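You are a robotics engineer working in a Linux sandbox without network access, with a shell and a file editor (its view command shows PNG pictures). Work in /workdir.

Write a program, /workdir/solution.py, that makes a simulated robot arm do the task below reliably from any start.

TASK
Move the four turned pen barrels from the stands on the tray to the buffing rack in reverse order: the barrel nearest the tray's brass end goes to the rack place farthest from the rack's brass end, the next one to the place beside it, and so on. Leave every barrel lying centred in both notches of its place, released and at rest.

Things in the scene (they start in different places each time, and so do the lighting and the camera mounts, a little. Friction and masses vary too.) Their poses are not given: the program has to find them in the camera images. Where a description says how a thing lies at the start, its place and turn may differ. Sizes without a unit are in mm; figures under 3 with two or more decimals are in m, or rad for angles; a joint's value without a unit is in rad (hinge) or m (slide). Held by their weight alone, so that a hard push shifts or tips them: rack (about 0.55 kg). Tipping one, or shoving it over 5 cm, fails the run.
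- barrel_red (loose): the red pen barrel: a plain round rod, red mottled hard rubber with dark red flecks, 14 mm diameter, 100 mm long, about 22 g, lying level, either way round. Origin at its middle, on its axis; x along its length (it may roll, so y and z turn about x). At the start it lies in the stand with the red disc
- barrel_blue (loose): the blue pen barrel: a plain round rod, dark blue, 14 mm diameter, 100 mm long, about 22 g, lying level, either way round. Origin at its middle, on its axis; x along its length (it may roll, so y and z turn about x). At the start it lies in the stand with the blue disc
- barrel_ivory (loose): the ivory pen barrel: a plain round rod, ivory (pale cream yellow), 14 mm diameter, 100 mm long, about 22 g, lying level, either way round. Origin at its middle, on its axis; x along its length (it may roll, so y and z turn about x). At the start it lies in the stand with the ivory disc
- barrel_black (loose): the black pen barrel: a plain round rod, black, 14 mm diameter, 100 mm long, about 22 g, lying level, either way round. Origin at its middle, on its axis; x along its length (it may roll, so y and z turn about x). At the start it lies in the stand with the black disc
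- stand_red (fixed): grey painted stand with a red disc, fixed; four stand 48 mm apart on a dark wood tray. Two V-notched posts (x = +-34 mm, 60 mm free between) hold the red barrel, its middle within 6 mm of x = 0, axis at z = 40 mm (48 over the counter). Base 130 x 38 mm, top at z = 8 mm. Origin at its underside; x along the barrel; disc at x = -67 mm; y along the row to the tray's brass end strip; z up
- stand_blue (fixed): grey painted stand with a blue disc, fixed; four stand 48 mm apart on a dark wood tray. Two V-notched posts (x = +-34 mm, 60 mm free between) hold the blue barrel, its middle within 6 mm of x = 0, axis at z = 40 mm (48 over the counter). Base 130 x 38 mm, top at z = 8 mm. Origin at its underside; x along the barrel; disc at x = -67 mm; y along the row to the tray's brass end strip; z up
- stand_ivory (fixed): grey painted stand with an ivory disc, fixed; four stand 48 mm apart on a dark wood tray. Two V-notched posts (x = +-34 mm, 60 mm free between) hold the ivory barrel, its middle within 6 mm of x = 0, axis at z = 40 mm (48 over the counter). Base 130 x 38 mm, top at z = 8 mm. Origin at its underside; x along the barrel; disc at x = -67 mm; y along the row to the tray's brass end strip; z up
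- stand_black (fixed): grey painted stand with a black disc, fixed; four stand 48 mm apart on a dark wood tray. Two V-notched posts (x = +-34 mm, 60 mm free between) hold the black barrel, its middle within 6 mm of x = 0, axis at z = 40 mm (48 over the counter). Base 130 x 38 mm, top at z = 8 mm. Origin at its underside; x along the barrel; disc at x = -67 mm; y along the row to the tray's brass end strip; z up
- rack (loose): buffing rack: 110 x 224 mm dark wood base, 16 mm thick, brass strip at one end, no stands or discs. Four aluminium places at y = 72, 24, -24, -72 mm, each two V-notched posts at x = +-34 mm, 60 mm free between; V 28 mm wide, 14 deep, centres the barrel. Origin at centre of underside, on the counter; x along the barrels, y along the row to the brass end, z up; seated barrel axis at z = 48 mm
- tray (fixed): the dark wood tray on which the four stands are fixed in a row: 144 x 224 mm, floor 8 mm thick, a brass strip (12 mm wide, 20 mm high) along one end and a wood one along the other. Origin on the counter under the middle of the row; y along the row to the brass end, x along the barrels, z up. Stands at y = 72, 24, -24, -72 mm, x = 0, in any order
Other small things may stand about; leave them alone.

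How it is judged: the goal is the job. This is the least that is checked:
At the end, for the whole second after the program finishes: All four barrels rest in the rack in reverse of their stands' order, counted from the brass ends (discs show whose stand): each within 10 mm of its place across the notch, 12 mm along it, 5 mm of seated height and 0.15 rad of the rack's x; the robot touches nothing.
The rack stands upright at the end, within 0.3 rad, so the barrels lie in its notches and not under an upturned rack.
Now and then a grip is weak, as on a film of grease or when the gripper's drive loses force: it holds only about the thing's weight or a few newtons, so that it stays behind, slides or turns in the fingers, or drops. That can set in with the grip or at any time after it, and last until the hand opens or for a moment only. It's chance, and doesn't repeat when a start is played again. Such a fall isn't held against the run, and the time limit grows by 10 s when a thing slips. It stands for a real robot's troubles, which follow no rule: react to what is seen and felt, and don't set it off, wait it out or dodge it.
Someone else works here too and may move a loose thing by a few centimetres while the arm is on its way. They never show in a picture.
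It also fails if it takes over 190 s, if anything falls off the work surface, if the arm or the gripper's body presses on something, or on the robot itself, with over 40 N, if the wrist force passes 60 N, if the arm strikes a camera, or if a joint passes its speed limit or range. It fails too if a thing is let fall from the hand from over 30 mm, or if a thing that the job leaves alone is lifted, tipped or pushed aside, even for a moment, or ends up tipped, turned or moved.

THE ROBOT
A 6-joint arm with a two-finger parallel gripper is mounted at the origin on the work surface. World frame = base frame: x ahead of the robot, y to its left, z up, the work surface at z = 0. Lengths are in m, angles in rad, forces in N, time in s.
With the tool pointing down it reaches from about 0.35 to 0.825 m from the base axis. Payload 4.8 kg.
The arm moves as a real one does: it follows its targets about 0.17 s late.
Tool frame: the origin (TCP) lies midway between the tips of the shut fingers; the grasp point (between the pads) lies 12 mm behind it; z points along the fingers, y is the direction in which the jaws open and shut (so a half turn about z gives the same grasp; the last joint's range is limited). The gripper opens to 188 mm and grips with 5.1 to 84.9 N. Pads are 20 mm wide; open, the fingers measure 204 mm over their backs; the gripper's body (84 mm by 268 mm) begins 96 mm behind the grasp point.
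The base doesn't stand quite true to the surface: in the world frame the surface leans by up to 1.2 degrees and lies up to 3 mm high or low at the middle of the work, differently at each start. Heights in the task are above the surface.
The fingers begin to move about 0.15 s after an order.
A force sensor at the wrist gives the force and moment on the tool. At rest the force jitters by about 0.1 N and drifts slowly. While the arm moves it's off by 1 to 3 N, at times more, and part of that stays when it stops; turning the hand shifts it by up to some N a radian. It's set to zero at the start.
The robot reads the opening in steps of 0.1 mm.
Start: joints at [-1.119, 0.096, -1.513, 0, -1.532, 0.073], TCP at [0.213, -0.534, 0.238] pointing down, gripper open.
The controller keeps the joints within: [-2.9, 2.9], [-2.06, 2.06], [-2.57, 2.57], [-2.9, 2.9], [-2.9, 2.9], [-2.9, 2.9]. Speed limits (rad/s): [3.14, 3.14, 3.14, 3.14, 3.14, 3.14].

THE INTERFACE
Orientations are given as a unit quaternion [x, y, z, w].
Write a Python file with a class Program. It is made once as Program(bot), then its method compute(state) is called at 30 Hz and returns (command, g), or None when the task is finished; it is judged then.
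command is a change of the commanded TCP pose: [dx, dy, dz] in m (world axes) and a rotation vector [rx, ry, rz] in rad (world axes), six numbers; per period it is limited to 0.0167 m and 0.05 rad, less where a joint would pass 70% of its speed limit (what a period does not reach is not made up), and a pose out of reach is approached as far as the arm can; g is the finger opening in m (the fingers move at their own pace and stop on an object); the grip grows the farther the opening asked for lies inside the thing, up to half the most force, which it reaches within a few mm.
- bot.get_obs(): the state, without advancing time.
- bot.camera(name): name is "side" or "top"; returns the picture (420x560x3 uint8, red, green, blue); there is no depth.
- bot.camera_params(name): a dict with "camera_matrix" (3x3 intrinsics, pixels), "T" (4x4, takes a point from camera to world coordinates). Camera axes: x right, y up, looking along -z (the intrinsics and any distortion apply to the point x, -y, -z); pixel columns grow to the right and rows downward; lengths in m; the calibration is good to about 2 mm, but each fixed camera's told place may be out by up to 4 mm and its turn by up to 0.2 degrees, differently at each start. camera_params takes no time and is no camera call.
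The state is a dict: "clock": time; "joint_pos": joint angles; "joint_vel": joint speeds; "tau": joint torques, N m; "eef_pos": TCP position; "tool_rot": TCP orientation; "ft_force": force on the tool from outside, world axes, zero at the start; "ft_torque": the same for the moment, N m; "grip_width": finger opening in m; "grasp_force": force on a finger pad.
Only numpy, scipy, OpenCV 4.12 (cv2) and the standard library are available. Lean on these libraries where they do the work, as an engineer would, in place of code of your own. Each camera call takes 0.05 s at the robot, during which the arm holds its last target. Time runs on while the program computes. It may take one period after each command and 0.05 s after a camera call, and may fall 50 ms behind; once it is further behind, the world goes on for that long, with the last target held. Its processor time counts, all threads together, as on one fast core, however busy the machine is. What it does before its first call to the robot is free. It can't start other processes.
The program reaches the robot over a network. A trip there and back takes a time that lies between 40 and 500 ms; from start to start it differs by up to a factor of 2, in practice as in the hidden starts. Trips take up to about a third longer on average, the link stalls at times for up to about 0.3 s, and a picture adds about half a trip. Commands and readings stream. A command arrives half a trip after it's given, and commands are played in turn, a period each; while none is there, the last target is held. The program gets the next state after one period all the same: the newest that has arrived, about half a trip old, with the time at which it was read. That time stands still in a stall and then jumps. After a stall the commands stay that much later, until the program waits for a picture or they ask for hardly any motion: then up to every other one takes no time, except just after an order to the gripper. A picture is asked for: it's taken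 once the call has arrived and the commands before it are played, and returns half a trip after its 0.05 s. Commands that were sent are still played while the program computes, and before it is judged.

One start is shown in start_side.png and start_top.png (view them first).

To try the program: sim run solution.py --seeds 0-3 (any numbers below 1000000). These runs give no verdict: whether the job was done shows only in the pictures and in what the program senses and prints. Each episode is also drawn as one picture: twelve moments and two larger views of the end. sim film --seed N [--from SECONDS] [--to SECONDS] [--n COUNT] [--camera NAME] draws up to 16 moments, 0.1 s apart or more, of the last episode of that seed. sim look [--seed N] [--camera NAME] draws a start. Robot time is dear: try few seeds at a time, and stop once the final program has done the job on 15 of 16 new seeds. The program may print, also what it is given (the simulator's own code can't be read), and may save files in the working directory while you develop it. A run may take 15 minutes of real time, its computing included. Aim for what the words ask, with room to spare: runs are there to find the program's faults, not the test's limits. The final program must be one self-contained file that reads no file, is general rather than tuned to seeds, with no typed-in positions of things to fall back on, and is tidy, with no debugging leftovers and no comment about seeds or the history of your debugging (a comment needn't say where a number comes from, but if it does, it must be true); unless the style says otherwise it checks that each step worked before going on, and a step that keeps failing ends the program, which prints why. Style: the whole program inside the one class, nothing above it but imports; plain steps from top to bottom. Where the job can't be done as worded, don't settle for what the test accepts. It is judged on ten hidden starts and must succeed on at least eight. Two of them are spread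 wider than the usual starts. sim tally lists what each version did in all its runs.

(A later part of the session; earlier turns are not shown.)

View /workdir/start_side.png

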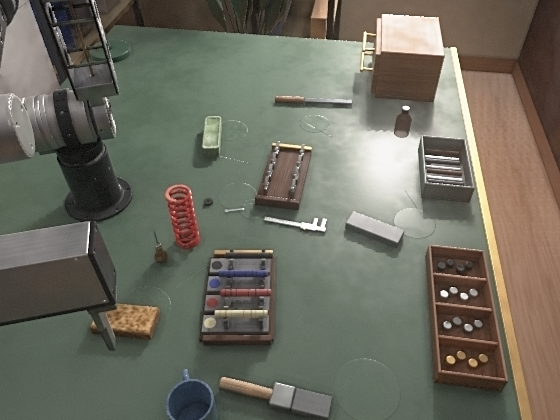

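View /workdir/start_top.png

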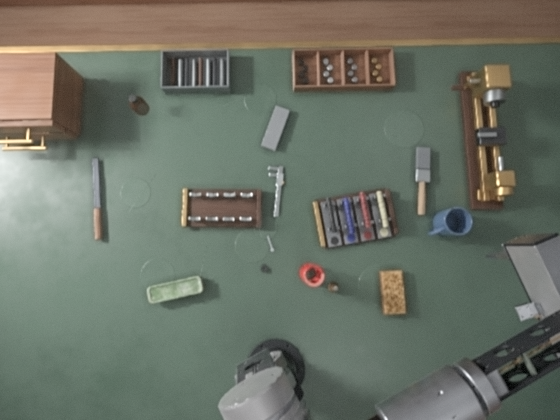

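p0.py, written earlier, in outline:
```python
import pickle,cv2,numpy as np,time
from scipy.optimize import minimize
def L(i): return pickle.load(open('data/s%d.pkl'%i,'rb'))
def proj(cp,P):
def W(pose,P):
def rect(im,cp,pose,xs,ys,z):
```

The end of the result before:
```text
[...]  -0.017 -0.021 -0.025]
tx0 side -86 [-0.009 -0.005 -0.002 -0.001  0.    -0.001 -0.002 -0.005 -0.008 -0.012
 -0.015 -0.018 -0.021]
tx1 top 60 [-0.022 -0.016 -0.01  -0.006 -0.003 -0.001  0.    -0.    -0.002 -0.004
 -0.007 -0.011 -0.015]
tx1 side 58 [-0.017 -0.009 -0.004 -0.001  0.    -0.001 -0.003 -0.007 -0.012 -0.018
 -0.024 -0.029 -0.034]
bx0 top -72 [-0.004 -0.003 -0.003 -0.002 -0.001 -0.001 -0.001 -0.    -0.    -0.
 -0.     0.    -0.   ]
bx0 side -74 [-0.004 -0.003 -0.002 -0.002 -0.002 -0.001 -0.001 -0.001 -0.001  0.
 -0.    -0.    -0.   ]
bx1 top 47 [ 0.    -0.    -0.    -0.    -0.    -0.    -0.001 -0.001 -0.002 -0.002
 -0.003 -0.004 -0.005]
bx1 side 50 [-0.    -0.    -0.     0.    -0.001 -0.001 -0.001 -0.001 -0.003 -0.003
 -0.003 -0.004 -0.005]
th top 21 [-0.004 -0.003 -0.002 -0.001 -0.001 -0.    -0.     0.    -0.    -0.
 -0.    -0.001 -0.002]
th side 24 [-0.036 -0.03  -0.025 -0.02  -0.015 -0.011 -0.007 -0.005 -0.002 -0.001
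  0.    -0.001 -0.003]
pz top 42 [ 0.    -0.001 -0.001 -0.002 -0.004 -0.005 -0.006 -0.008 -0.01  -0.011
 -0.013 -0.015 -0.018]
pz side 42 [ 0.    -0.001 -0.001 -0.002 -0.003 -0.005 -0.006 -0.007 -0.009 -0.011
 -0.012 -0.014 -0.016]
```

```bash
cd /workdir; cat > ex.py <<'E'
import numpy as np, cv2, pickle
from scipy.spatial.transform import Rotation as Rot
class Program:
    def __init__(s,bot):
        s.bot=bot;s.gen=s.run();s.log=[];s.pics=[];s.g=.04;s.tag=''
    def compute(s,st):
        s.st=st
        c=next(s.gen,None)
        if c is None:
            pickle.dump((s.log,s.pics),open('/workdir/data/ex.pkl','wb'));return None
        s.log.append((s.tag,st,s.p.copy(),s.g));return c,s.g
    def wait(s,t):
        for _ in range(int(t*30)):yield np.zeros(6)
    def move(s,p,yaw,v=.25):
        R=Rot.from_euler('z',yaw)*Rot.from_euler('x',np.pi);d=np.r_[p-s.p,(R*s.R.inv()).as_rotvec()]
        n=int(30*max(np.linalg.norm(d[:3])/v*1.6,np.linalg.norm(d[3:])/.6,.4))
        for k in np.diff((1-np.cos(np.linspace(0,np.pi,n+1)))/2): s.p=s.p+k*d[:3];yield k*d
        s.R=R
    def snap(s): s.pics.append((s.st,{n:(s.bot.camera(n),s.bot.camera_params(n)) for n in('top','side')}))
    def run(s):
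        s.p=s.st['eef_pos'].copy();s.R=Rot.from_quat(s.st['tool_rot'])
        yield from s.wait(1)
        s.p=s.st['eef_pos'].copy();s.R=Rot.from_quat(s.st['tool_rot'])
        s.snap()
        def W(o,x,y,z):
            c,n=np.cos(o[2]),np.sin(o[2]);return np.array([o[0]+c*x-n*y,o[1]+n*x+c*y,z])
        t=(.4677,-.2105,.01);r=(.6285,.1004,-.076)
        s.tag='go';yield from s.move(W(t,0,-.072,.2),t[2]);yield from s.wait(1.5);s.snap()
        s.tag='hover';yield from s.move(W(t,0,-.072,.08),t[2]);yield from s.wait(1.5);s.snap()
        s.tag='down';yield from s.move(W(t,0,-.072,.03),t[2],.06);yield from s.wait(1)
        s.tag='touch';f0=s.st['ft_force'][2]
        while s.st['ft_force'][2]-f0<3 and s.p[2]>0:
            s.p[2]-=.0002;yield np.array([0,0,-.0002,0,0,0])
        yield from s.wait(1);z=s.st['eef_pos'][2];s.snap()
        s.tag='up';yield from s.move(s.p+[0,0,.02],t[2]);yield from s.wait(1)
        zg=s.p[2]
        s.tag='grip';s.g=0.;yield from s.wait(2)
        s.tag='lift';yield from s.move(s.p+[0,0,.05],t[2],.1);yield from s.wait(1);s.snap()
        s.tag='carry';yield from s.move(W(r,0,.072,s.p[2]),r[2]);yield from s.wait(1.5);s.snap()
        s.tag='lower';yield from s.move(W(r,0,.072,zg+.012),r[2],.06);yield from s.wait(1)
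        s.tag='seat';f0=s.st['ft_force'][2]
        while s.st['ft_force'][2]-f0<2 and s.p[2]>0.02:
            s.p[2]-=.0002;yield np.array([0,0,-.0002,0,0,0])
        yield from s.wait(1);s.snap()
        s.tag='open';s.g=.04;yield from s.wait(1.5)
        s.tag='leave';yield from s.move(s.p+[0,0,.1],r[2]);yield from s.wait(1);s.snap()
        s.tag='turn';yield from s.move(np.array([.5,0,.15]),1.57);yield from s.wait(1.5);s.snap()
E
sim run ex.py --seeds 4; cat > exv.py <<'E'
import pickle,cv2,numpy as np
from p0 import proj
from scipy.spatial.transform import Rotation as Rot
log,pics=pickle.load(open('data/ex.pkl','rb'))
for i,(tag,st,p,g) in enumerate(log):
    last=i+1==len(log) or log[i+1][0]!=tag
    if last or (tag in('touch','seat','grip','open') and i%4==0) or i%15==0: print(tag,'%.2f'%st['clock'],(p*1000).round(1),((st['eef_pos']-p)*1000).round(1),st['ft_force'].round(1),round(st['grip_width']*1000,1),round(st['grasp_force'],1),(Rot.from_quat(st['tool_rot'])*Rot.from_euler('x',np.pi)).as_rotvec().round(3) if last else '')
cv2.imwrite('z.png',np.vstack([np.hstack([pics[i][1][n][0] for i in ii]) for ii in((1,2,4),(5,7,8)) for n in('top','side')])[...,::-1])
E
python3 exv.py
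```

View /workdir/z.png

```text
seed 4: ran (50.52 s, 0.08 s of it while the program computed)
  peaks (forces smoothed over 0.04 s; joint_speed as a share of its limit): {'wrist_N': 25.4, 'joint_speed': 0.34}
seed 4 drawn, picture: /workdir/pics/film_13_4.png
1 run
 0.00 [ 212.8 -535.5  235.3] [0. 0. 0.] [0. 0. 0.] 188.1 0.0 
 0.31 [ 212.8 -535.5  235.3] [ 0.  -0.   0.1] [ 0.1 -0.2 -0. ] 188.1 0.0 
 0.79 [ 212.8 -535.5  235.3] [ 0.  -0.   0.1] [0.2 0.1 0. ] 97.9 0.0 [ 0.005 -0.002 -1.196]
go 0.82 [ 213.  -535.4  235.4] [-0.1 -0.1  0. ] [ 0.1 -0.1  0.1] 89.8 0.0 
go 2.45 [ 245.3 -503.4  230.9] [-32.4 -32.1   4.5] [0.1 0.1 0.1] 40.0 0.0 
go 2.86 [ 320.3 -429.1  220.5] [-98.4 -97.3  16.9] [-0.  -0.8 -0.7] 40.0 0.0 
go 3.44 [ 404.5 -345.8  208.9] [-114.7 -112.4   19.3] [ 2.3 -0.4  0.3] 40.0 0.0 
go 3.97 [ 460.  -290.8  201.2] [-81.4 -79.2  14.9] [ 0.3 -1.5 -1.5] 40.0 0.0 
go 4.47 [ 468.4 -282.5  200. ] [-25.3 -19.8   6.9] [ 0.  -0.  -0.2] 40.0 0.0 
go 4.87 [ 468.4 -282.5  200. ] [-1.5  1.1  3.3] [1.5 1.1 1. ] 40.0 0.0 
go 5.45 [ 468.4 -282.5  200. ] [-0.1  1.6  3.1] [ 0.6  0.3 -0.3] 40.0 0.0 
go 5.67 [ 468.4 -282.5  200. ] [-0.   1.6  3.1] [ 0.7  0.1 -0. ] 40.0 0.0 [-0.005 -0.001  0.015]
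hover 7.28 [ 468.4 -282.5  174.6] [-0.2  1.4 28.4] [ 1.  -0.1  0.1] 40.0 0.0 
hover 7.86 [ 468.4 -282.5   80.6] [  0.3   1.1 112.2] [1.1 0.4 1.7] 40.0 0.0 
hover 8.37 [ 468.4 -282.5   80. ] [-0.7  1.7 16.3] [-0.1  0.6 -1.1] 40.0 0.0 
hover 8.87 [ 468.4 -282.5   80. ] [-0.1  1.3  3.3] [ 0.7 -0.3 -0.1] 40.0 0.0 
hover 9.35 [ 468.4 -282.5   80. ] [-0.2  1.4  3. ] [ 0.5 -0.4  0.2] 40.0 0.0 
hover 9.36 [ 468.4 -282.5   80. ] [-0.2  1.4  3. ] [ 0.8 -0.4  0.2] 40.0 0.0 [-0.004 -0.001  0.014]
down 11.06 [ 468.4 -282.5   65.7] [-0.3  1.2 17.3] [ 0.5 -0.2  0.2] 40.0 0.0 
down 11.62 [ 468.4 -282.5   37.7] [-0.3  1.2 34.3] [ 0.2  0.2 -0. ] 40.0 0.0 
down 12.11 [ 468.4 -282.5   30. ] [-0.3  1.2 16.3] [ 0.9 -0.3 -0.2] 40.0 0.0 
down 12.62 [ 468.4 -282.5   30. ] [-0.2  1.2  3.3] [0.7 0.2 0.1] 40.0 0.0 
down 12.93 [ 468.4 -282.5   30. ] [-0.3  1.2  3.1] [0.5 0.1 0.2] 40.0 0.0 [-0.005 -0.001  0.014]
touch 13.07 [ 468.4 -282.5   29.2] [-0.3  1.2  3.8] [0.6 0.  0.2] 40.0 0.0 
touch 13.10 [ 468.4 -282.5   29. ] [-0.3  1.2  4. ] [0.6 0.2 0.1] 40.0 0.0 
touch 13.18 [ 468.4 -282.5   28.4] [-0.3  1.2  4.6] [0.6 0.1 0. ] 40.0 0.0 
touch 13.35 [ 468.4 -282.5   27.6] [-0.3  1.2  5.4] [0.6 0.1 0.2] 40.0 0.0 
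touch 13.47 [ 468.4 -282.5   26.8] [-0.3  1.2  6.2] [0.7 0.2 0.3] 40.0 0.0 
touch 13.60 [ 468.4 -282.5   26. ] [-0.3  1.2  6.5] [0.5 0.2 0.2] 40.0 0.0 
touch 13.75 [ 468.4 -282.5   25.2] [-0.3  1.2  6.5] [ 0.6 -0.   0.1] 40.0 0.0 
touch 13.88 [ 468.4 -282.5   24.4] [-0.3  1.2  6.5] [0.7 0.2 0.1] 40.0 0.0 
touch 14.02 [ 468.4 -282.5   23.6] [-0.3  1.2  6.5] [0.6 0.2 0.5] 40.0 0.0 
touch 14.12 [ 468.4 -282.5   23. ] [-0.3  1.2  6.5] [0.9 0.2 0.1] 40.0 0.0 
touch 14.15 [ 468.4 -282.5   22.8] [-0.3  1.2  6.5] [0.9 0.2 0.3] 40.0 0.0 
touch 14.25 [ 468.4 -282.5   22. ] [-0.3  1.2  6.7] [ 0.8  0.  -0. ] 40.0 0.0 
touch 14.35 [ 468.4 -282.5   21.2] [-0.3  1.2  6.9] [0.6 0.1 0.1] 40.0 0.0 
touch 14.43 [ 468.4 -282.5   20.4] [-0.3  1.2  7.2] [ 0.8 -0.   0.3] 40.0 0.0 
touch 14.50 [ 468.4 -282.5   20. ] [-0.3  1.2  7.2] [ 0.7 -0.   0.4] 40.0 0.0 
touch 14.60 [ 468.4 -282.5   19.6] [-0.3  1.2  7. ] [ 0.6 -0.1  0.3] 40.0 0.0 
touch 14.81 [ 468.4 -282.5   18.8] [-0.1  1.5  6.5] [ 0.6 -0.2  0.3] 40.0 0.0 
touch 14.94 [ 468.4 -282.5   18. ] [-0.1  1.5  6.5] [ 0.6 -0.1  0. ] 40.0 0.0 
touch 15.03 [ 468.4 -282.5   17.2] [-0.1  1.5  6.8] [ 0.7 -0.1  0.1] 40.0 0.0 
touch 15.07 [ 468.4 -282.5   17. ] [-0.1  1.4  6.8] [ 0.6 -0.3  0. ] 40.0 0.0 
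touch 15.22 [ 468.4 -282.5   16.4] [-0.1  1.4  6.5] [ 0.7 -0.2  0. ] 40.0 0.0 
touch 15.32 [ 468.4 -282.5   15.6] [-0.2  1.5  6.7] [ 1.  -0.2 -0.1] 40.0 0.0 
touch 15.47 [ 468.4 -282.5   14.8] [-0.1  1.4  6.6] [0.4 0.  0.4] 40.0 0.0 
touch 15.60 [ 468.4 -282.5   14. ] [-0.1  1.5  6.6] [ 0.6 -0.   0.3] 40.0 0.0 
touch 15.72 [ 468.4 -282.5   13.2] [-0.1  1.5  6.7] [ 0.5 -0.3  0.3] 40.0 0.0 
touch 15.88 [ 468.4 -282.5   12.4] [-0.1  1.4  6.5] [ 0.6 -0.4  0.6] 40.0 0.0 
touch 15.98 [ 468.4 -282.5   11.6] [-0.1  1.5  6.7] [ 0.4 -0.2  0.1] 40.0 0.0 
touch 16.12 [ 468.4 -282.5   11. ] [-0.1  1.4  6.5] [ 0.5 -0.1 -0.1] 40.0 0.0 
touch 16.16 [ 468.4 -282.5   10.8] [-0.1  1.4  6.4] [ 0.4 -0.1  0.2] 40.0 0.0 
touch 16.25 [ 468.4 -282.5   10. ] [-0.1  1.5  6.7] [-0.1 -0.2  0. ] 40.0 0.0 
touch 16.38 [ 468.4 -282.5    9.2] [-0.1  1.4  6.7] [ 0.1 -0.3 -0. ] 40.0 0.0 
touch 16.52 [ 468.4 -282.5    8.4] [-0.1  1.4  6.7] [ 0.3 -0.2  0.2] 40.0 0.0 
touch 16.56 [ 468.4 -282.5    8. ] [-0.1  1.5  6.9] [ 0.3 -0.4  0.1] 40.0 0.0 
touch 16.62 [ 468.4 -282.5    7.6] [-0.1  1.5  6.9] [ 0.9 -0.3  0.2] 40.0 0.0 
touch 16.77 [ 468.4 -282.5    6.8] [-0.1  1.4  6.8] [ 0.5 -0.1  0.3] 40.0 0.0 
touch 16.85 [ 468.4 -282.5    6. ] [-0.1  1.4  7.2] [ 0.4 -0.2  0.4] 40.0 0.1 
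touch 16.97 [ 468.4 -282.5    5.2] [-0.1  1.4  7.6] [-0.1  0.7  3. ] 40.0 1.3 
touch 17.00 [ 468.4 -282.5    5.2] [-0.1  1.4  7.6] [-0.3  0.9  4. ] 40.0 1.8 
touch 17.23 [ 468.4 -282.5    5.2] [-0.1  1.4  7.5] [-2.6  2.5 12. ] 40.0 5.9 
touch 17.36 [ 468.4 -282.5    5.2] [-0.1  1.4  7.5] [-3.7  3.2 15.8] 40.0 7.8 
touch 17.48 [ 468.4 -282.5    5.2] [-0.1  1.4  7.5] [-4.7  3.8 19.7] 40.0 9.7 
touch 17.62 [ 468.4 -282.5    5.2] [-0.1  1.4  7.4] [-5.6  4.4 23.2] 40.0 11.5 
touch 17.76 [ 468.4 -282.5    5.2] [-0.1  1.4  7.4] [-5.9  4.7 24.2] 40.0 11.9 
touch 17.88 [ 468.4 -282.5    5.2] [-0.1  1.4  7.4] [-6.1  4.7 24.2] 40.0 12.0 
touch 17.99 [ 468.4 -282.5    5.2] [-0.1  1.4  7.4] [-5.9  4.9 24.2] 40.0 12.0 
touch 18.06 [ 468.4 -282.5    5.2] [-0.1  1.4  7.4] [-6.   4.8 24.4] 40.0 12.0 [-0.005  0.001  0.014]
up 18.09 [ 468.4 -282.5    5.5] [-0.1  1.4  7.1] [-6.   4.8 24.3] 40.0 12.0 
up 19.95 [ 468.4 -282.5   25.2] [ -0.1   1.4 -12.6] [-6.1  4.8 24.2] 40.0 12.0 
up 20.34 [ 468.4 -282.5   25.2] [-2.   1.2 -4.1] [ 0.1 -0.4  1.1] 40.0 0.0 
up 20.80 [ 468.4 -282.5   25.2] [-0.8  0.4  2.7] [ 0.4 -0.3  0.2] 40.0 0.0 [-0.005 -0.001  0.013]
grip 20.94 [ 468.4 -282.5   25.2] [-0.7  0.6  2.9] [ 0.4 -0.1 -0. ] 40.0 0.0 
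grip 21.08 [ 468.4 -282.5   25.2] [-0.6  0.7  3. ] [0.2 0.  0.1] 40.0 0.0 
grip 21.23 [ 468.4 -282.5   25.2] [-0.4  1.1  3. ] [ 0.4 -0.   0.2] 40.0 0.0 
grip 21.36 [ 468.4 -282.5   25.2] [-0.3  1.3  3. ] [0.2 0.1 0.1] 40.0 0.0 
grip 21.43 [ 468.4 -282.5   25.2] [-0.2  1.3  3. ] [ 0.3 -0.1  0.3] 30.2 0.0 
grip 21.47 [ 468.4 -282.5   25.2] [-0.2  1.3  3. ] [ 0.3 -0.1  0.3] 23.2 0.0 
grip 21.61 [ 468.4 -282.5   25.2] [-0.3  0.5  3. ] [ 0.1 -0.1 -0.5] 12.3 42.4 
grip 21.73 [ 468.4 -282.5   25.2] [-1.3  0.6  3. ] [0.3 0.2 0.1] 12.3 42.4 
grip 21.89 [ 468.4 -282.5   25.2] [-1.4  0.6  3. ] [0.5 0.2 0.1] 12.3 42.4 
grip 21.96 [ 468.4 -282.5   25.2] [-1.4  0.6  3. ] [0.5 0.2 0.3] 12.3 42.4 
grip 22.02 [ 468.4 -282.5   25.2] [-1.4  0.6  3. ] [0.7 0.4 0.2] 12.3 42.4 
grip 22.15 [ 468.4 -282.5   25.2] [-1.4  0.6  3. ] [0.6 0.2 0.2] 12.3 42.4 
grip 22.27 [ 468.4 -282.5   25.2] [-1.4  0.6  3. ] [0.6 0.2 0.2] 12.3 42.4 
grip 22.43 [ 468.4 -282.5   25.2] [-1.4  0.6  3. ] [0.7 0.3 0.3] 12.3 42.4 
grip 22.47 [ 468.4 -282.5   25.2] [-1.4  0.6  3. ] [0.6 0.2 0.2] 12.3 42.4 
grip 22.56 [ 468.4 -282.5   25.2] [-1.4  0.6  3. ] [0.5 0.2 0.2] 12.3 42.4 
grip 22.66 [ 468.4 -282.5   25.2] [-1.4  0.6  3. ] [0.5 0.2 0.2] 12.3 42.4 
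grip 22.83 [ 468.4 -282.5   25.2] [-1.4  0.6  3. ] [0.5 0.2 0.2] 12.3 42.4 [-0.004  0.     0.015]
lift 22.93 [ 468.4 -282.5   28.5] [-1.4  0.6 -0.3] [0.5 0.2 0.1] 12.3 42.4 
lift 23.46 [ 468.4 -282.5   70. ] [ -1.6   0.8 -40.9] [ 0.5  0.1 -0.4] 12.3 42.4 
lift 23.95 [ 468.4 -282.5   75.2] [ 0.   1.2 -9.3] [ 0.8 -0.7 -0.6] 12.3 42.4 
lift 24.44 [ 468.4 -282.5   75.2] [-0.3  1.5  2.8] [ 0.4 -0.  -0.3] 12.3 42.4 
lift 24.62 [ 468.4 -282.5   75.2] [-0.3  1.4  2.9] [ 0.5  0.1 -0.3] 12.3 42.4 [-0.004 -0.001  0.014]
carry 26.19 [ 473.2 -269.4   75.2] [ -5.  -11.7   3. ] [ 0.5  0.  -0.4] 12.3 42.4 
carry 26.69 [ 496.8 -204.6   75.2] [-26.  -72.1   4.5] [ 0.9 -0.3 -0.2] 12.3 42.4 
carry 27.14 [ 534.4 -101.4   75.2] [ -48.7 -131.9    3.4] [-0.7  1.  -0.9] 12.3 42.4 
carry 27.64 [576.2  13.6  75.2] [ -59.3 -156.     3.4] [-1.2 -1.6 -0.6] 12.3 42.4 
carry 28.18 [611.7 111.   75.2] [ -50.9 -130.8    3.7] [-0.9  1.2 -0.6] 12.3 42.4 
carry 28.68 [631.6 165.7  75.2] [-33.2 -81.9   3.8] [ 0.4 -1.   0.4] 12.3 42.4 
carry 29.18 [634.  172.2  75.2] [ -7.8 -15.    3. ] [0.9 0.2 0.3] 12.3 42.4 
carry 29.67 [634.  172.2  75.2] [-0.4  1.   3. ] [ 0.3 -0.3 -0.6] 12.3 42.4 
carry 30.18 [634.  172.2  75.2] [-0.2  1.1  3. ] [ 0.2 -0.2 -0.6] 12.3 42.4 
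carry 30.42 [634.  172.2  75.2] [-0.2  1.2  3. ] [ 0.3 -0.2 -0.7] 12.3 42.4 [-0.005 -0.001 -0.072]
lower 31.89 [634.  172.2  68.9] [-0.2  1.2  9.3] [ 0.2 -0.2 -0.7] 12.3 42.4 
lower 32.42 [634.  172.2  42.1] [ 1.1  1.6 34.1] [ 0.4 -0.1 -0.4] 12.3 42.4 
lower 32.89 [634.  172.2  37.2] [-0.   1.3 14. ] [ 0.1 -0.2 -0.5] 12.3 42.4 
lower 33.43 [634.  172.2  37.2] [-0.1  1.2  3.2] [ 0.5 -0.  -0.4] 12.3 42.4 
lower 33.66 [634.  172.2  37.2] [-0.1  1.2  3.1] [ 0.6  0.  -0.3] 12.3 42.4 [-0.005 -0.001 -0.072]
seat 33.69 [634.  172.2  37. ] [-0.1  1.2  3.3] [ 0.6 -0.1 -0.3] 12.3 42.4 
seat 33.83 [634.  172.2  36.2] [-0.2  1.2  4.1] [ 0.6 -0.  -0.3] 12.3 42.4 
seat 33.84 [634.  172.2  35.6] [-0.2  1.2  4.7] [ 0.6 -0.  -0.3] 12.3 42.4 
seat 33.84 [634.  172.2  35.4] [-0.2  1.2  4.9] [ 0.6 -0.  -0.3] 12.3 42.4 
seat 34.07 [634.  172.2  34.6] [-0.2  1.2  5.6] [ 0.6 -0.1 -0.2] 12.3 42.4 
seat 34.23 [634.  172.2  33.8] [-0.2  1.2  6.4] [ 0.6 -0.1 -0.3] 12.3 42.4 
seat 34.36 [634.  172.2  33. ] [-0.2  1.2  7.2] [ 0.6 -0.1 -0.3] 12.3 42.4 
seat 34.42 [634.  172.2  32.6] [-0.2  1.2  7.3] [ 0.3 -0.2 -0.5] 12.3 42.4 
seat 34.49 [634.  172.2  32.2] [-0.2  1.2  7.4] [ 0.4 -0.3 -0.3] 12.3 42.4 
seat 34.62 [634.  172.2  31.4] [-0.2  1.2  7.5] [ 0.6 -0.  -0. ] 12.3 42.4 
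seat 34.74 [634.  172.2  30.6] [-0.2  1.2  7.5] [ 0.4 -0.  -0.4] 12.3 42.4 
seat 34.84 [634.  172.2  29.8] [-0.2  1.2  7.8] [ 0.2 -0.  -0.6] 12.3 42.4 
seat 34.88 [634.  172.2  29.6] [-0.2  1.2  7.8] [ 0.5 -0.4 -0.5] 12.3 42.4 
seat 35.02 [634.  172.2  29. ] [-0.2  1.2  7.5] [ 0.7 -0.1 -0.4] 12.3 42.4 
seat 35.17 [634.  172.2  28.2] [-0.2  1.2  7.4] [ 0.3 -0.  -0.2] 12.3 42.4 
seat 35.29 [634.  172.2  27.4] [-0.2  1.2  7.5] [ 0.5 -0.2 -0.3] 12.3 42.4 
seat 35.42 [634.  172.2  26.6] [-0.2  1.2  7.5] [ 0.4 -0.2 -0.3] 12.3 42.4 
seat 35.56 [634.  172.2  25.8] [-0.2  1.2  7.4] [ 0.4 -0.2 -0.4] 12.3 42.4 
seat 35.69 [634.  172.2  25. ] [-0.2  1.2  7.5] [ 0.5 -0.1 -0.5] 12.3 42.4 
seat 35.79 [634.  172.2  24.2] [-0.2  1.3  7.7] [ 0.7  0.2 -0.4] 12.3 42.4 
seat 35.88 [634.  172.2  23.6] [-0.3  1.4  7.7] [ 0.4 -0.3 -0.2] 12.3 42.4 
seat 35.88 [634.  172.2  23.4] [-0.3  1.4  7.9] [ 0.4 -0.3 -0.2] 12.3 42.4 
seat 36.01 [634.  172.2  22.6] [-0.3  1.4  7.9] [ 0.5 -0.3 -0.2] 12.3 42.4 
seat 36.19 [634.  172.2  21.8] [-0.3  1.4  7.6] [ 0.7  0.3 -0.5] 12.3 42.4 
seat 36.24 [634.  172.2  21. ] [-0.3  1.4  8.1] [ 0.8  0.2 -0.3] 12.3 42.4 
seat 36.31 [634.  172.2  20.6] [-0.3  1.4  8.1] [ 0.8  0.3 -0.2] 12.3 42.4 
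seat 36.49 [634.  172.2  20.2] [-0.3  1.4  7.4] [ 0.6 -0.1 -0.3] 12.3 42.4 
seat 36.61 [634.  172.2  19.8] [-0.3  1.4  7.1] [ 0.6 -0.  -0.3] 12.3 42.4 
seat 36.67 [634.  172.2  19.8] [-0.3  1.4  6.8] [ 0.5  0.  -0.2] 12.3 42.4 
seat 36.77 [634.  172.2  19.8] [-0.3  1.4  6.1] [ 0.8 -0.  -0.5] 12.3 42.4 
seat 36.81 [634.  172.2  19.8] [-0.2  1.4  5.9] [ 0.5 -0.  -0.2] 12.3 42.4 
seat 37.03 [634.  172.2  19.8] [-0.   1.6  4.8] [0.7 0.8 0.7] 12.3 42.4 
seat 37.15 [634.  172.2  19.8] [0.1 1.8 4.6] [0.  1.4 3. ] 12.3 42.4 
seat 37.27 [634.  172.2  19.8] [0.1 1.8 4.5] [-1.   1.2  6.1] 12.3 42.4 
seat 37.27 [634.  172.2  19.8] [0.1 1.8 4.5] [-1.   1.2  6.1] 12.3 42.4 
seat 37.51 [634.  172.2  19.8] [0.2 1.8 4.5] [-1.3  1.2  6.7] 12.3 42.4 [-0.004 -0.002 -0.071]
open 39.00 [634.  172.2  19.8] [0.2 1.8 4.5] [-1.4  1.1  6.7] 12.3 42.4 
open 39.09 [634.  172.2  19.8] [0.2 1.8 4.5] [-1.2  1.2  6.6] 12.3 42.4 
open 39.25 [634.  172.2  19.8] [0.2 1.8 4.5] [-1.2  1.1  6.7] 12.3 42.4 
open 39.28 [634.  172.2  19.8] [0.2 1.8 4.5] [-1.2  1.2  6.6] 12.3 42.4 
open 39.41 [634.  172.2  19.8] [0.2 1.8 4.5] [-1.2  1.1  6.7] 12.3 42.4 
open 39.53 [634.  172.2  19.8] [0.2 1.2 2.6] [ 0.5 -0.3 -0.7] 27.1 0.0 
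open 39.65 [634.  172.2  19.8] [-0.6  1.   2.4] [ 0.7  0.2 -0.3] 38.9 0.0 
open 39.72 [634.  172.2  19.8] [-0.6  1.   2.3] [ 0.8  0.  -0.2] 39.7 0.0 
open 39.78 [634.  172.2  19.8] [-0.6  0.9  2.4] [ 0.7  0.1 -0.3] 39.9 0.0 
open 39.86 [634.  172.2  19.8] [-0.6  1.   2.4] [ 0.6  0.2 -0.1] 39.9 0.0 
open 40.04 [634.  172.2  19.8] [-0.6  0.9  2.3] [ 0.6  0.1 -0.2] 40.0 0.0 
open 40.19 [634.  172.2  19.8] [-0.6  1.   2.4] [ 0.5  0.1 -0.3] 40.0 0.0 
open 40.19 [634.  172.2  19.8] [-0.6  1.   2.4] [ 0.5  0.1 -0.3] 40.0 0.0 
open 40.36 [634.  172.2  19.8] [-0.6  0.9  2.4] [ 0.6  0.1 -0.2] 40.0 0.0 
open 40.39 [634.  172.2  19.8] [-0.6  0.9  2.3] [ 0.6  0.1 -0.2] 40.0 0.0 [-0.005  0.    -0.073]
leave 40.73 [634.  172.2  82.1] [ -0.6   0.9 -59.9] [ 0.6 -0.  -0.1] 40.0 0.0 
leave 41.25 [634.  172.2 119.8] [  0.4   1.2 -58.6] [1.6 0.  0.3] 40.0 0.0 
leave 41.76 [634.  172.2 119.8] [-1.   1.3  1.4] [ 0.4 -0.1  0.2] 40.0 0.0 
leave 41.94 [634.  172.2 119.8] [-0.7  1.3  2.3] [ 0.6 -0.3 -0. ] 40.0 0.0 [-0.005  0.    -0.072]
turn 43.57 [631.6 169.1 120.3] [2.  4.5 2.5] [ 0.7 -0.2  0.1] 40.0 0.0 
turn 44.00 [611.5 143.4 124.9] [22.  30.3 -1.8] [ 0.4 -0.3 -0.5] 40.0 0.0 
turn 44.57 [577.2  99.2 132.6] [43.1 56.5 -4.4] [0.3 0.3 0.2] 40.0 0.0 
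turn 45.04 [539.6  50.9 141.1] [51.6 66.8 -5.8] [ 0.2  0.4 -0. ] 40.0 0.0 
turn 45.57 [510.8  13.8 147.6] [41.2 52.1 -3. ] [ 1.6 -0.3 -1.2] 40.0 0.0 
turn 46.04 [500.   0. 150.] [21.2 25.3  1.8] [ 0.1 -0.3  0.3] 40.0 0.0 
turn 46.57 [500.   0. 150.] [3.1 2.7 5.4] [0.7 0.4 0.3] 40.0 0.0 
turn 47.08 [500.   0. 150.] [-0.1  1.3  3.3] [1.  0.5 0.1] 40.0 0.0 
turn 47.56 [500.   0. 150.] [-0.2  1.3  3.2] [1.  0.3 0.1] 40.0 0.0 [-0.003 -0.005  1.574]
```

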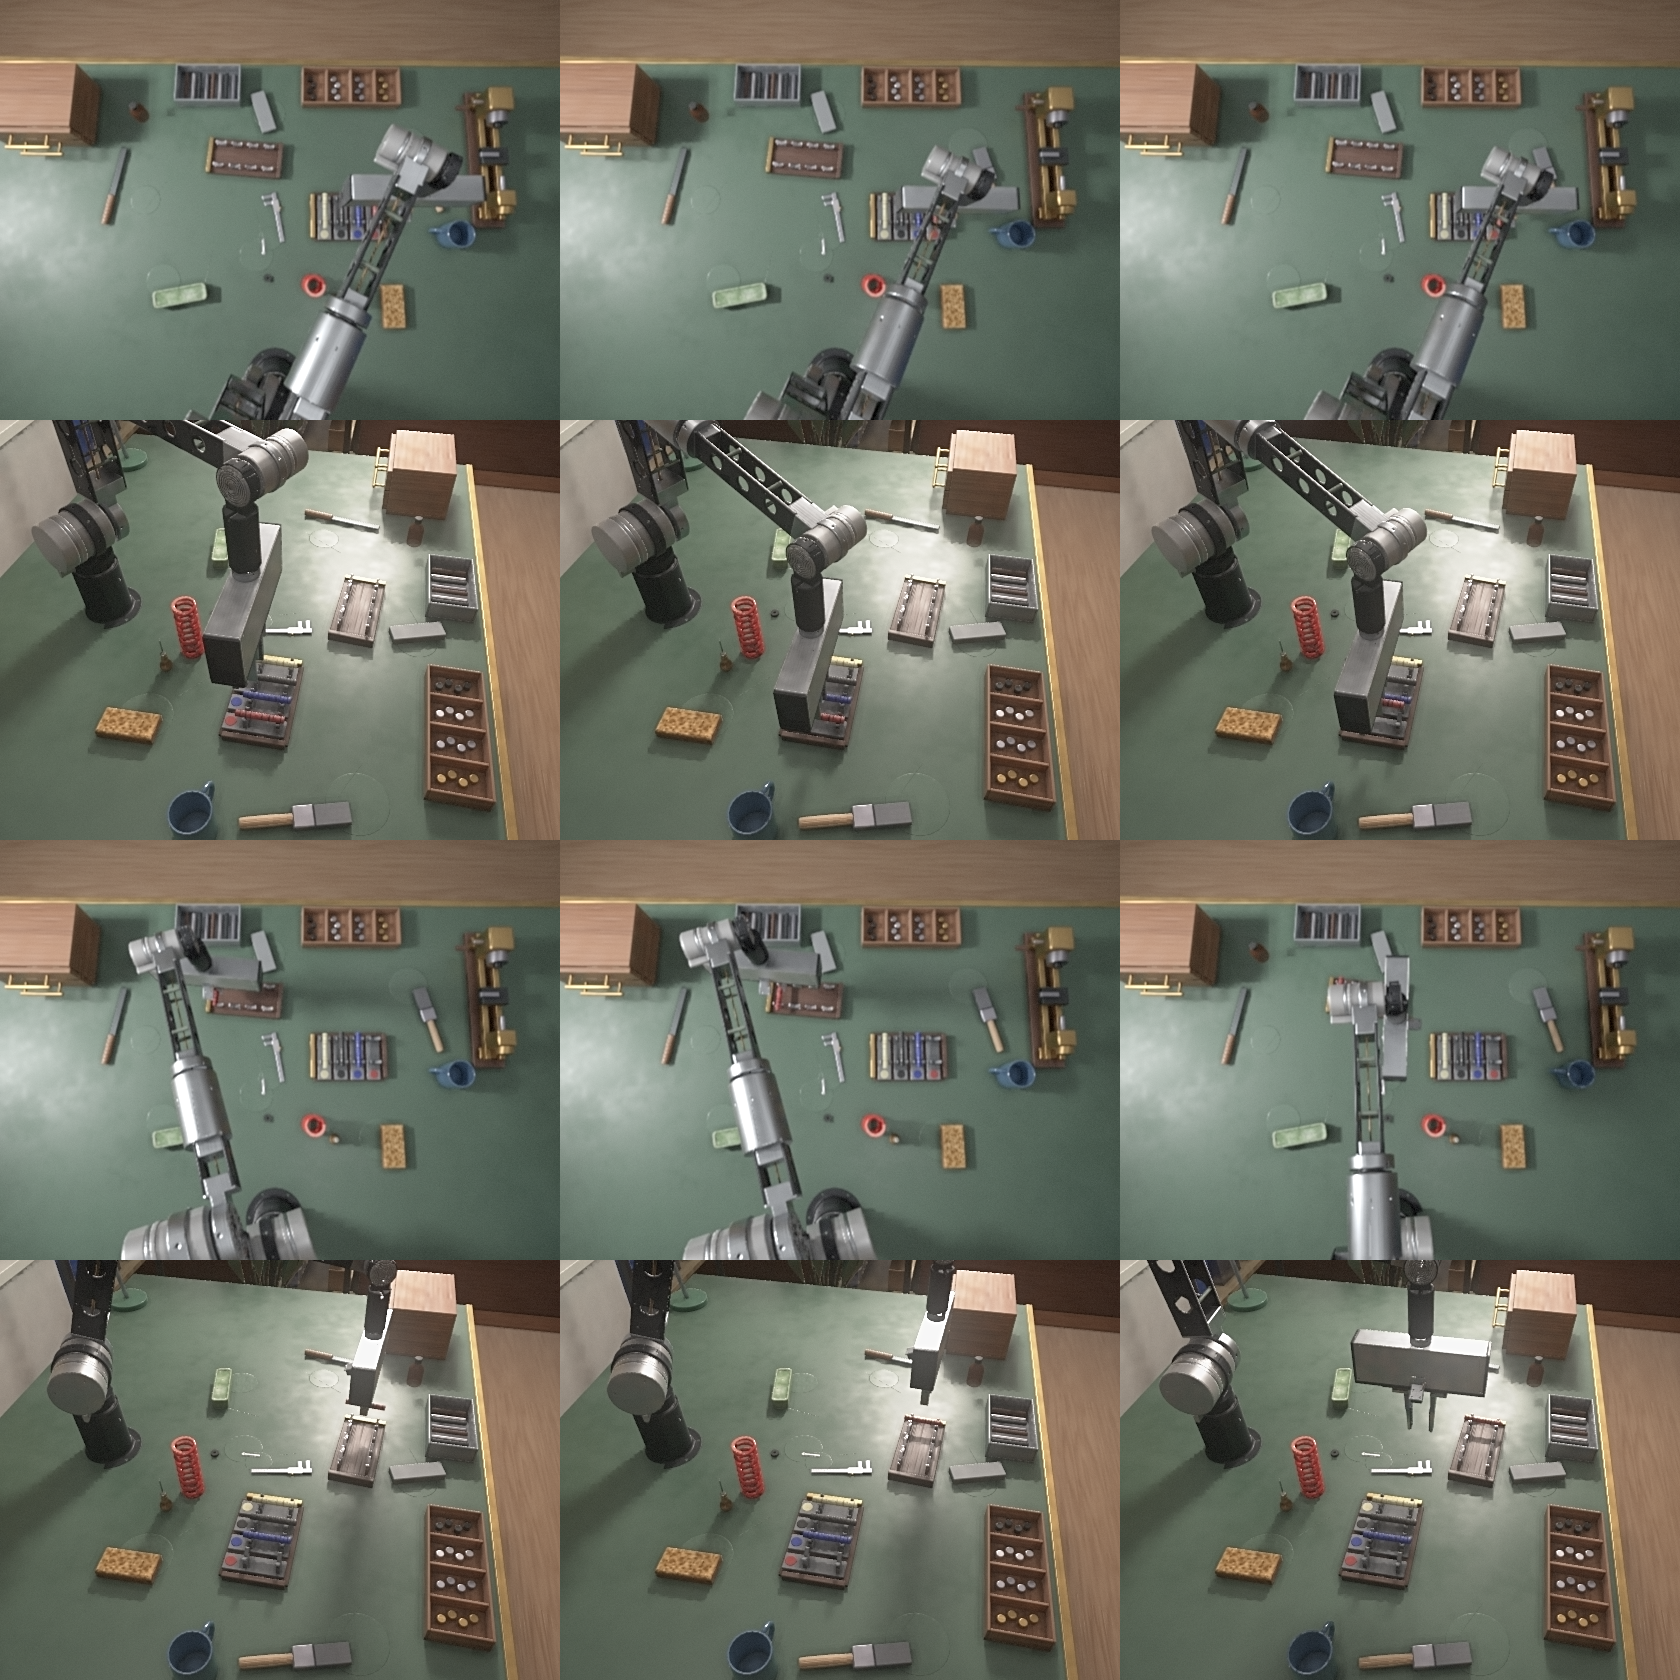

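```bash
cd /workdir; cat > p3.py <<'E'
from p0 import *
R=pickle.load(open('data/R.pkl','rb'));np.set_printoptions(precision=2,suppress=True,linewidth=200)
def F(v):
    l=v.mean(-1)+20;return np.stack([np.log(l),(v[...,0]-v[...,1])/l,((v[...,0]+v[...,1])/2-v[...,2])/l],-1)
for cam in('top','side'):
  for i in range(0,12,2):
    im,cp=L(i)[cam];o=[]
    for y in(.072,.024,-.024,-.072):
        v=F(rect(im,cp,R[i,'tray',cam][0],np.arange(-.04,.04,.002),y+np.array([-.003,0,.003]),.048).reshape(-1,3).astype('f4'));o.append((np.median(v,0),v.std(0)))
    o.sort(key=lambda a:a[0][2]);print(cam,i,*[f'{a}{b}' for a,b in o])
    g=lambda n,xs,ys,z:np.median(F(rect(im,cp,R[i,n,cam][0],np.array(xs),np.array(ys),z).reshape(-1,3).astype('f4')),0)
    print('     wood',g('rack',[-.01,0,.01],[-.02,0,.02],.016),'brass',g('rack',[-.01,0,.01],[.106],.024),'green',g('rack',[-.1,.1],[0,.02],0),'stand',g('tray',[-.05],[.08,.03,-.03,-.08],.016))
E
python3 p3.py
```

```text
top 0 [ 4.82 -0.05 -0.43][0.05 0.01 0.02] [4.53 0.   0.  ][0.04 0.01 0.01] [5.39 0.02 0.12][0.03 0.01 0.01] [4.87 0.41 0.2 ][0.05 0.02 0.01]
     wood [4.72 0.11 0.11] brass [5.25 0.12 0.24] green [ 4.95 -0.12  0.02] stand [ 4.71 -0.    0.  ]
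top 2 [ 4.94 -0.04 -0.42][0.14 0.01 0.05] [ 4.6   0.   -0.02][0.16 0.01 0.01] [5.41 0.02 0.11][0.11 0.   0.01] [4.94 0.4  0.19][0.16 0.05 0.02]
     wood [4.6  0.19 0.16] brass [5.16 0.13 0.26] green [ 4.83 -0.14  0.02] stand [ 5.11 -0.01 -0.01]
top 4 [ 5.05 -0.03 -0.33][0.17 0.01 0.06] [ 4.81  0.   -0.01][0.24 0.01 0.  ] [5.43 0.01 0.11][0.09 0.   0.01] [5.1  0.33 0.16][0.16 0.05 0.03]
     wood [4.78 0.19 0.16] brass [5.15 0.1  0.25] green [ 4.91 -0.14  0.03] stand [ 4.94 -0.01  0.01]
top 6 [ 4.78 -0.06 -0.42][0.08 0.01 0.03] [ 4.56 -0.02 -0.01][0.09 0.01 0.01] [5.38 0.01 0.11][0.08 0.   0.01] [4.88 0.38 0.19][0.1  0.03 0.02]
     wood [4.69 0.13 0.13] brass [5.03 0.09 0.22] green [ 4.86 -0.14  0.03] stand [ 5.08 -0.01 -0.01]
top 8 [ 4.87 -0.05 -0.43][0.17 0.01 0.04] [ 4.54 -0.01 -0.01][0.2  0.01 0.01] [5.41 0.01 0.12][0.12 0.   0.01] [4.85 0.41 0.2 ][0.17 0.05 0.02]
     wood [4.6  0.23 0.21] brass [5.04 0.11 0.26] green [ 4.85 -0.14  0.03] stand [ 5.13 -0.01  0.  ]
top 10 [ 4.88 -0.04 -0.38][0.14 0.01 0.03] [ 4.61 -0.02 -0.01][0.16 0.01 0.01] [5.41 0.02 0.11][0.1  0.01 0.01] [4.92 0.36 0.18][0.15 0.03 0.02]
     wood [4.65 0.16 0.14] brass [5.23 0.12 0.26] green [ 4.83 -0.13  0.03] stand [ 5.04 -0.01  0.01]
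side 0 [ 4.78 -0.02 -0.44][0.18 0.01 0.05] [4.52 0.03 0.04][0.18 0.01 0.01] [5.4  0.04 0.18][0.17 0.01 0.02] [4.83 0.55 0.29][0.22 0.06 0.03]
     wood [4.7  0.21 0.2 ] brass [5.01 0.13 0.26] green [ 4.92 -0.14  0.08] stand [4.76 0.02 0.01]
side 2 [ 4.69  0.01 -0.24][0.33 0.01 0.09] [4.37 0.05 0.06][0.29 0.01 0.01] [4.96 0.07 0.2 ][0.2  0.02 0.03] [4.57 0.42 0.25][0.29 0.11 0.06]
     wood [4.69 0.18 0.17] brass [5.52 0.04 0.25] green [ 4.82 -0.07  0.09] stand [5.3  0.03 0.04]
side 4 [ 4.41  0.01 -0.31][0.16 0.01 0.03] [4.25 0.04 0.06][0.14 0.01 0.01] [4.88 0.06 0.2 ][0.16 0.01 0.02] [4.46 0.45 0.26][0.2  0.05 0.03]
     wood [5.29 0.08 0.09] brass [4.47 0.14 0.3 ] green [ 5.28 -0.01  0.06] stand [4.85 0.02 0.03]
side 6 [ 4.56 -0.02 -0.32][0.2  0.01 0.05] [4.34 0.05 0.05][0.24 0.02 0.02] [5.12 0.06 0.2 ][0.2  0.01 0.03] [4.6  0.47 0.27][0.23 0.08 0.05]
     wood [4.62 0.19 0.18] brass [4.96 0.15 0.29] green [ 4.83 -0.08  0.08] stand [5.   0.05 0.07]
side 8 [ 4.62  0.01 -0.16][0.15 0.01 0.03] [4.5  0.03 0.06][0.11 0.01 0.01] [5.14 0.05 0.16][0.22 0.01 0.03] [4.65 0.25 0.18][0.14 0.04 0.02]
     wood [4.73 0.17 0.16] brass [5.47 0.11 0.24] green [ 4.89 -0.05  0.07] stand [5.2  0.03 0.04]
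side 10 [ 4.69  0.01 -0.11][0.13 0.01 0.02] [4.55 0.02 0.06][0.1  0.01 0.01] [4.82 0.2  0.15][0.19 0.03 0.02] [5.18 0.04 0.15][0.17 0.01 0.02]
     wood [4.73 0.14 0.15] brass [5.56 0.   0.18] green [ 4.91 -0.05  0.07] stand [5.38 0.03 0.04]
```

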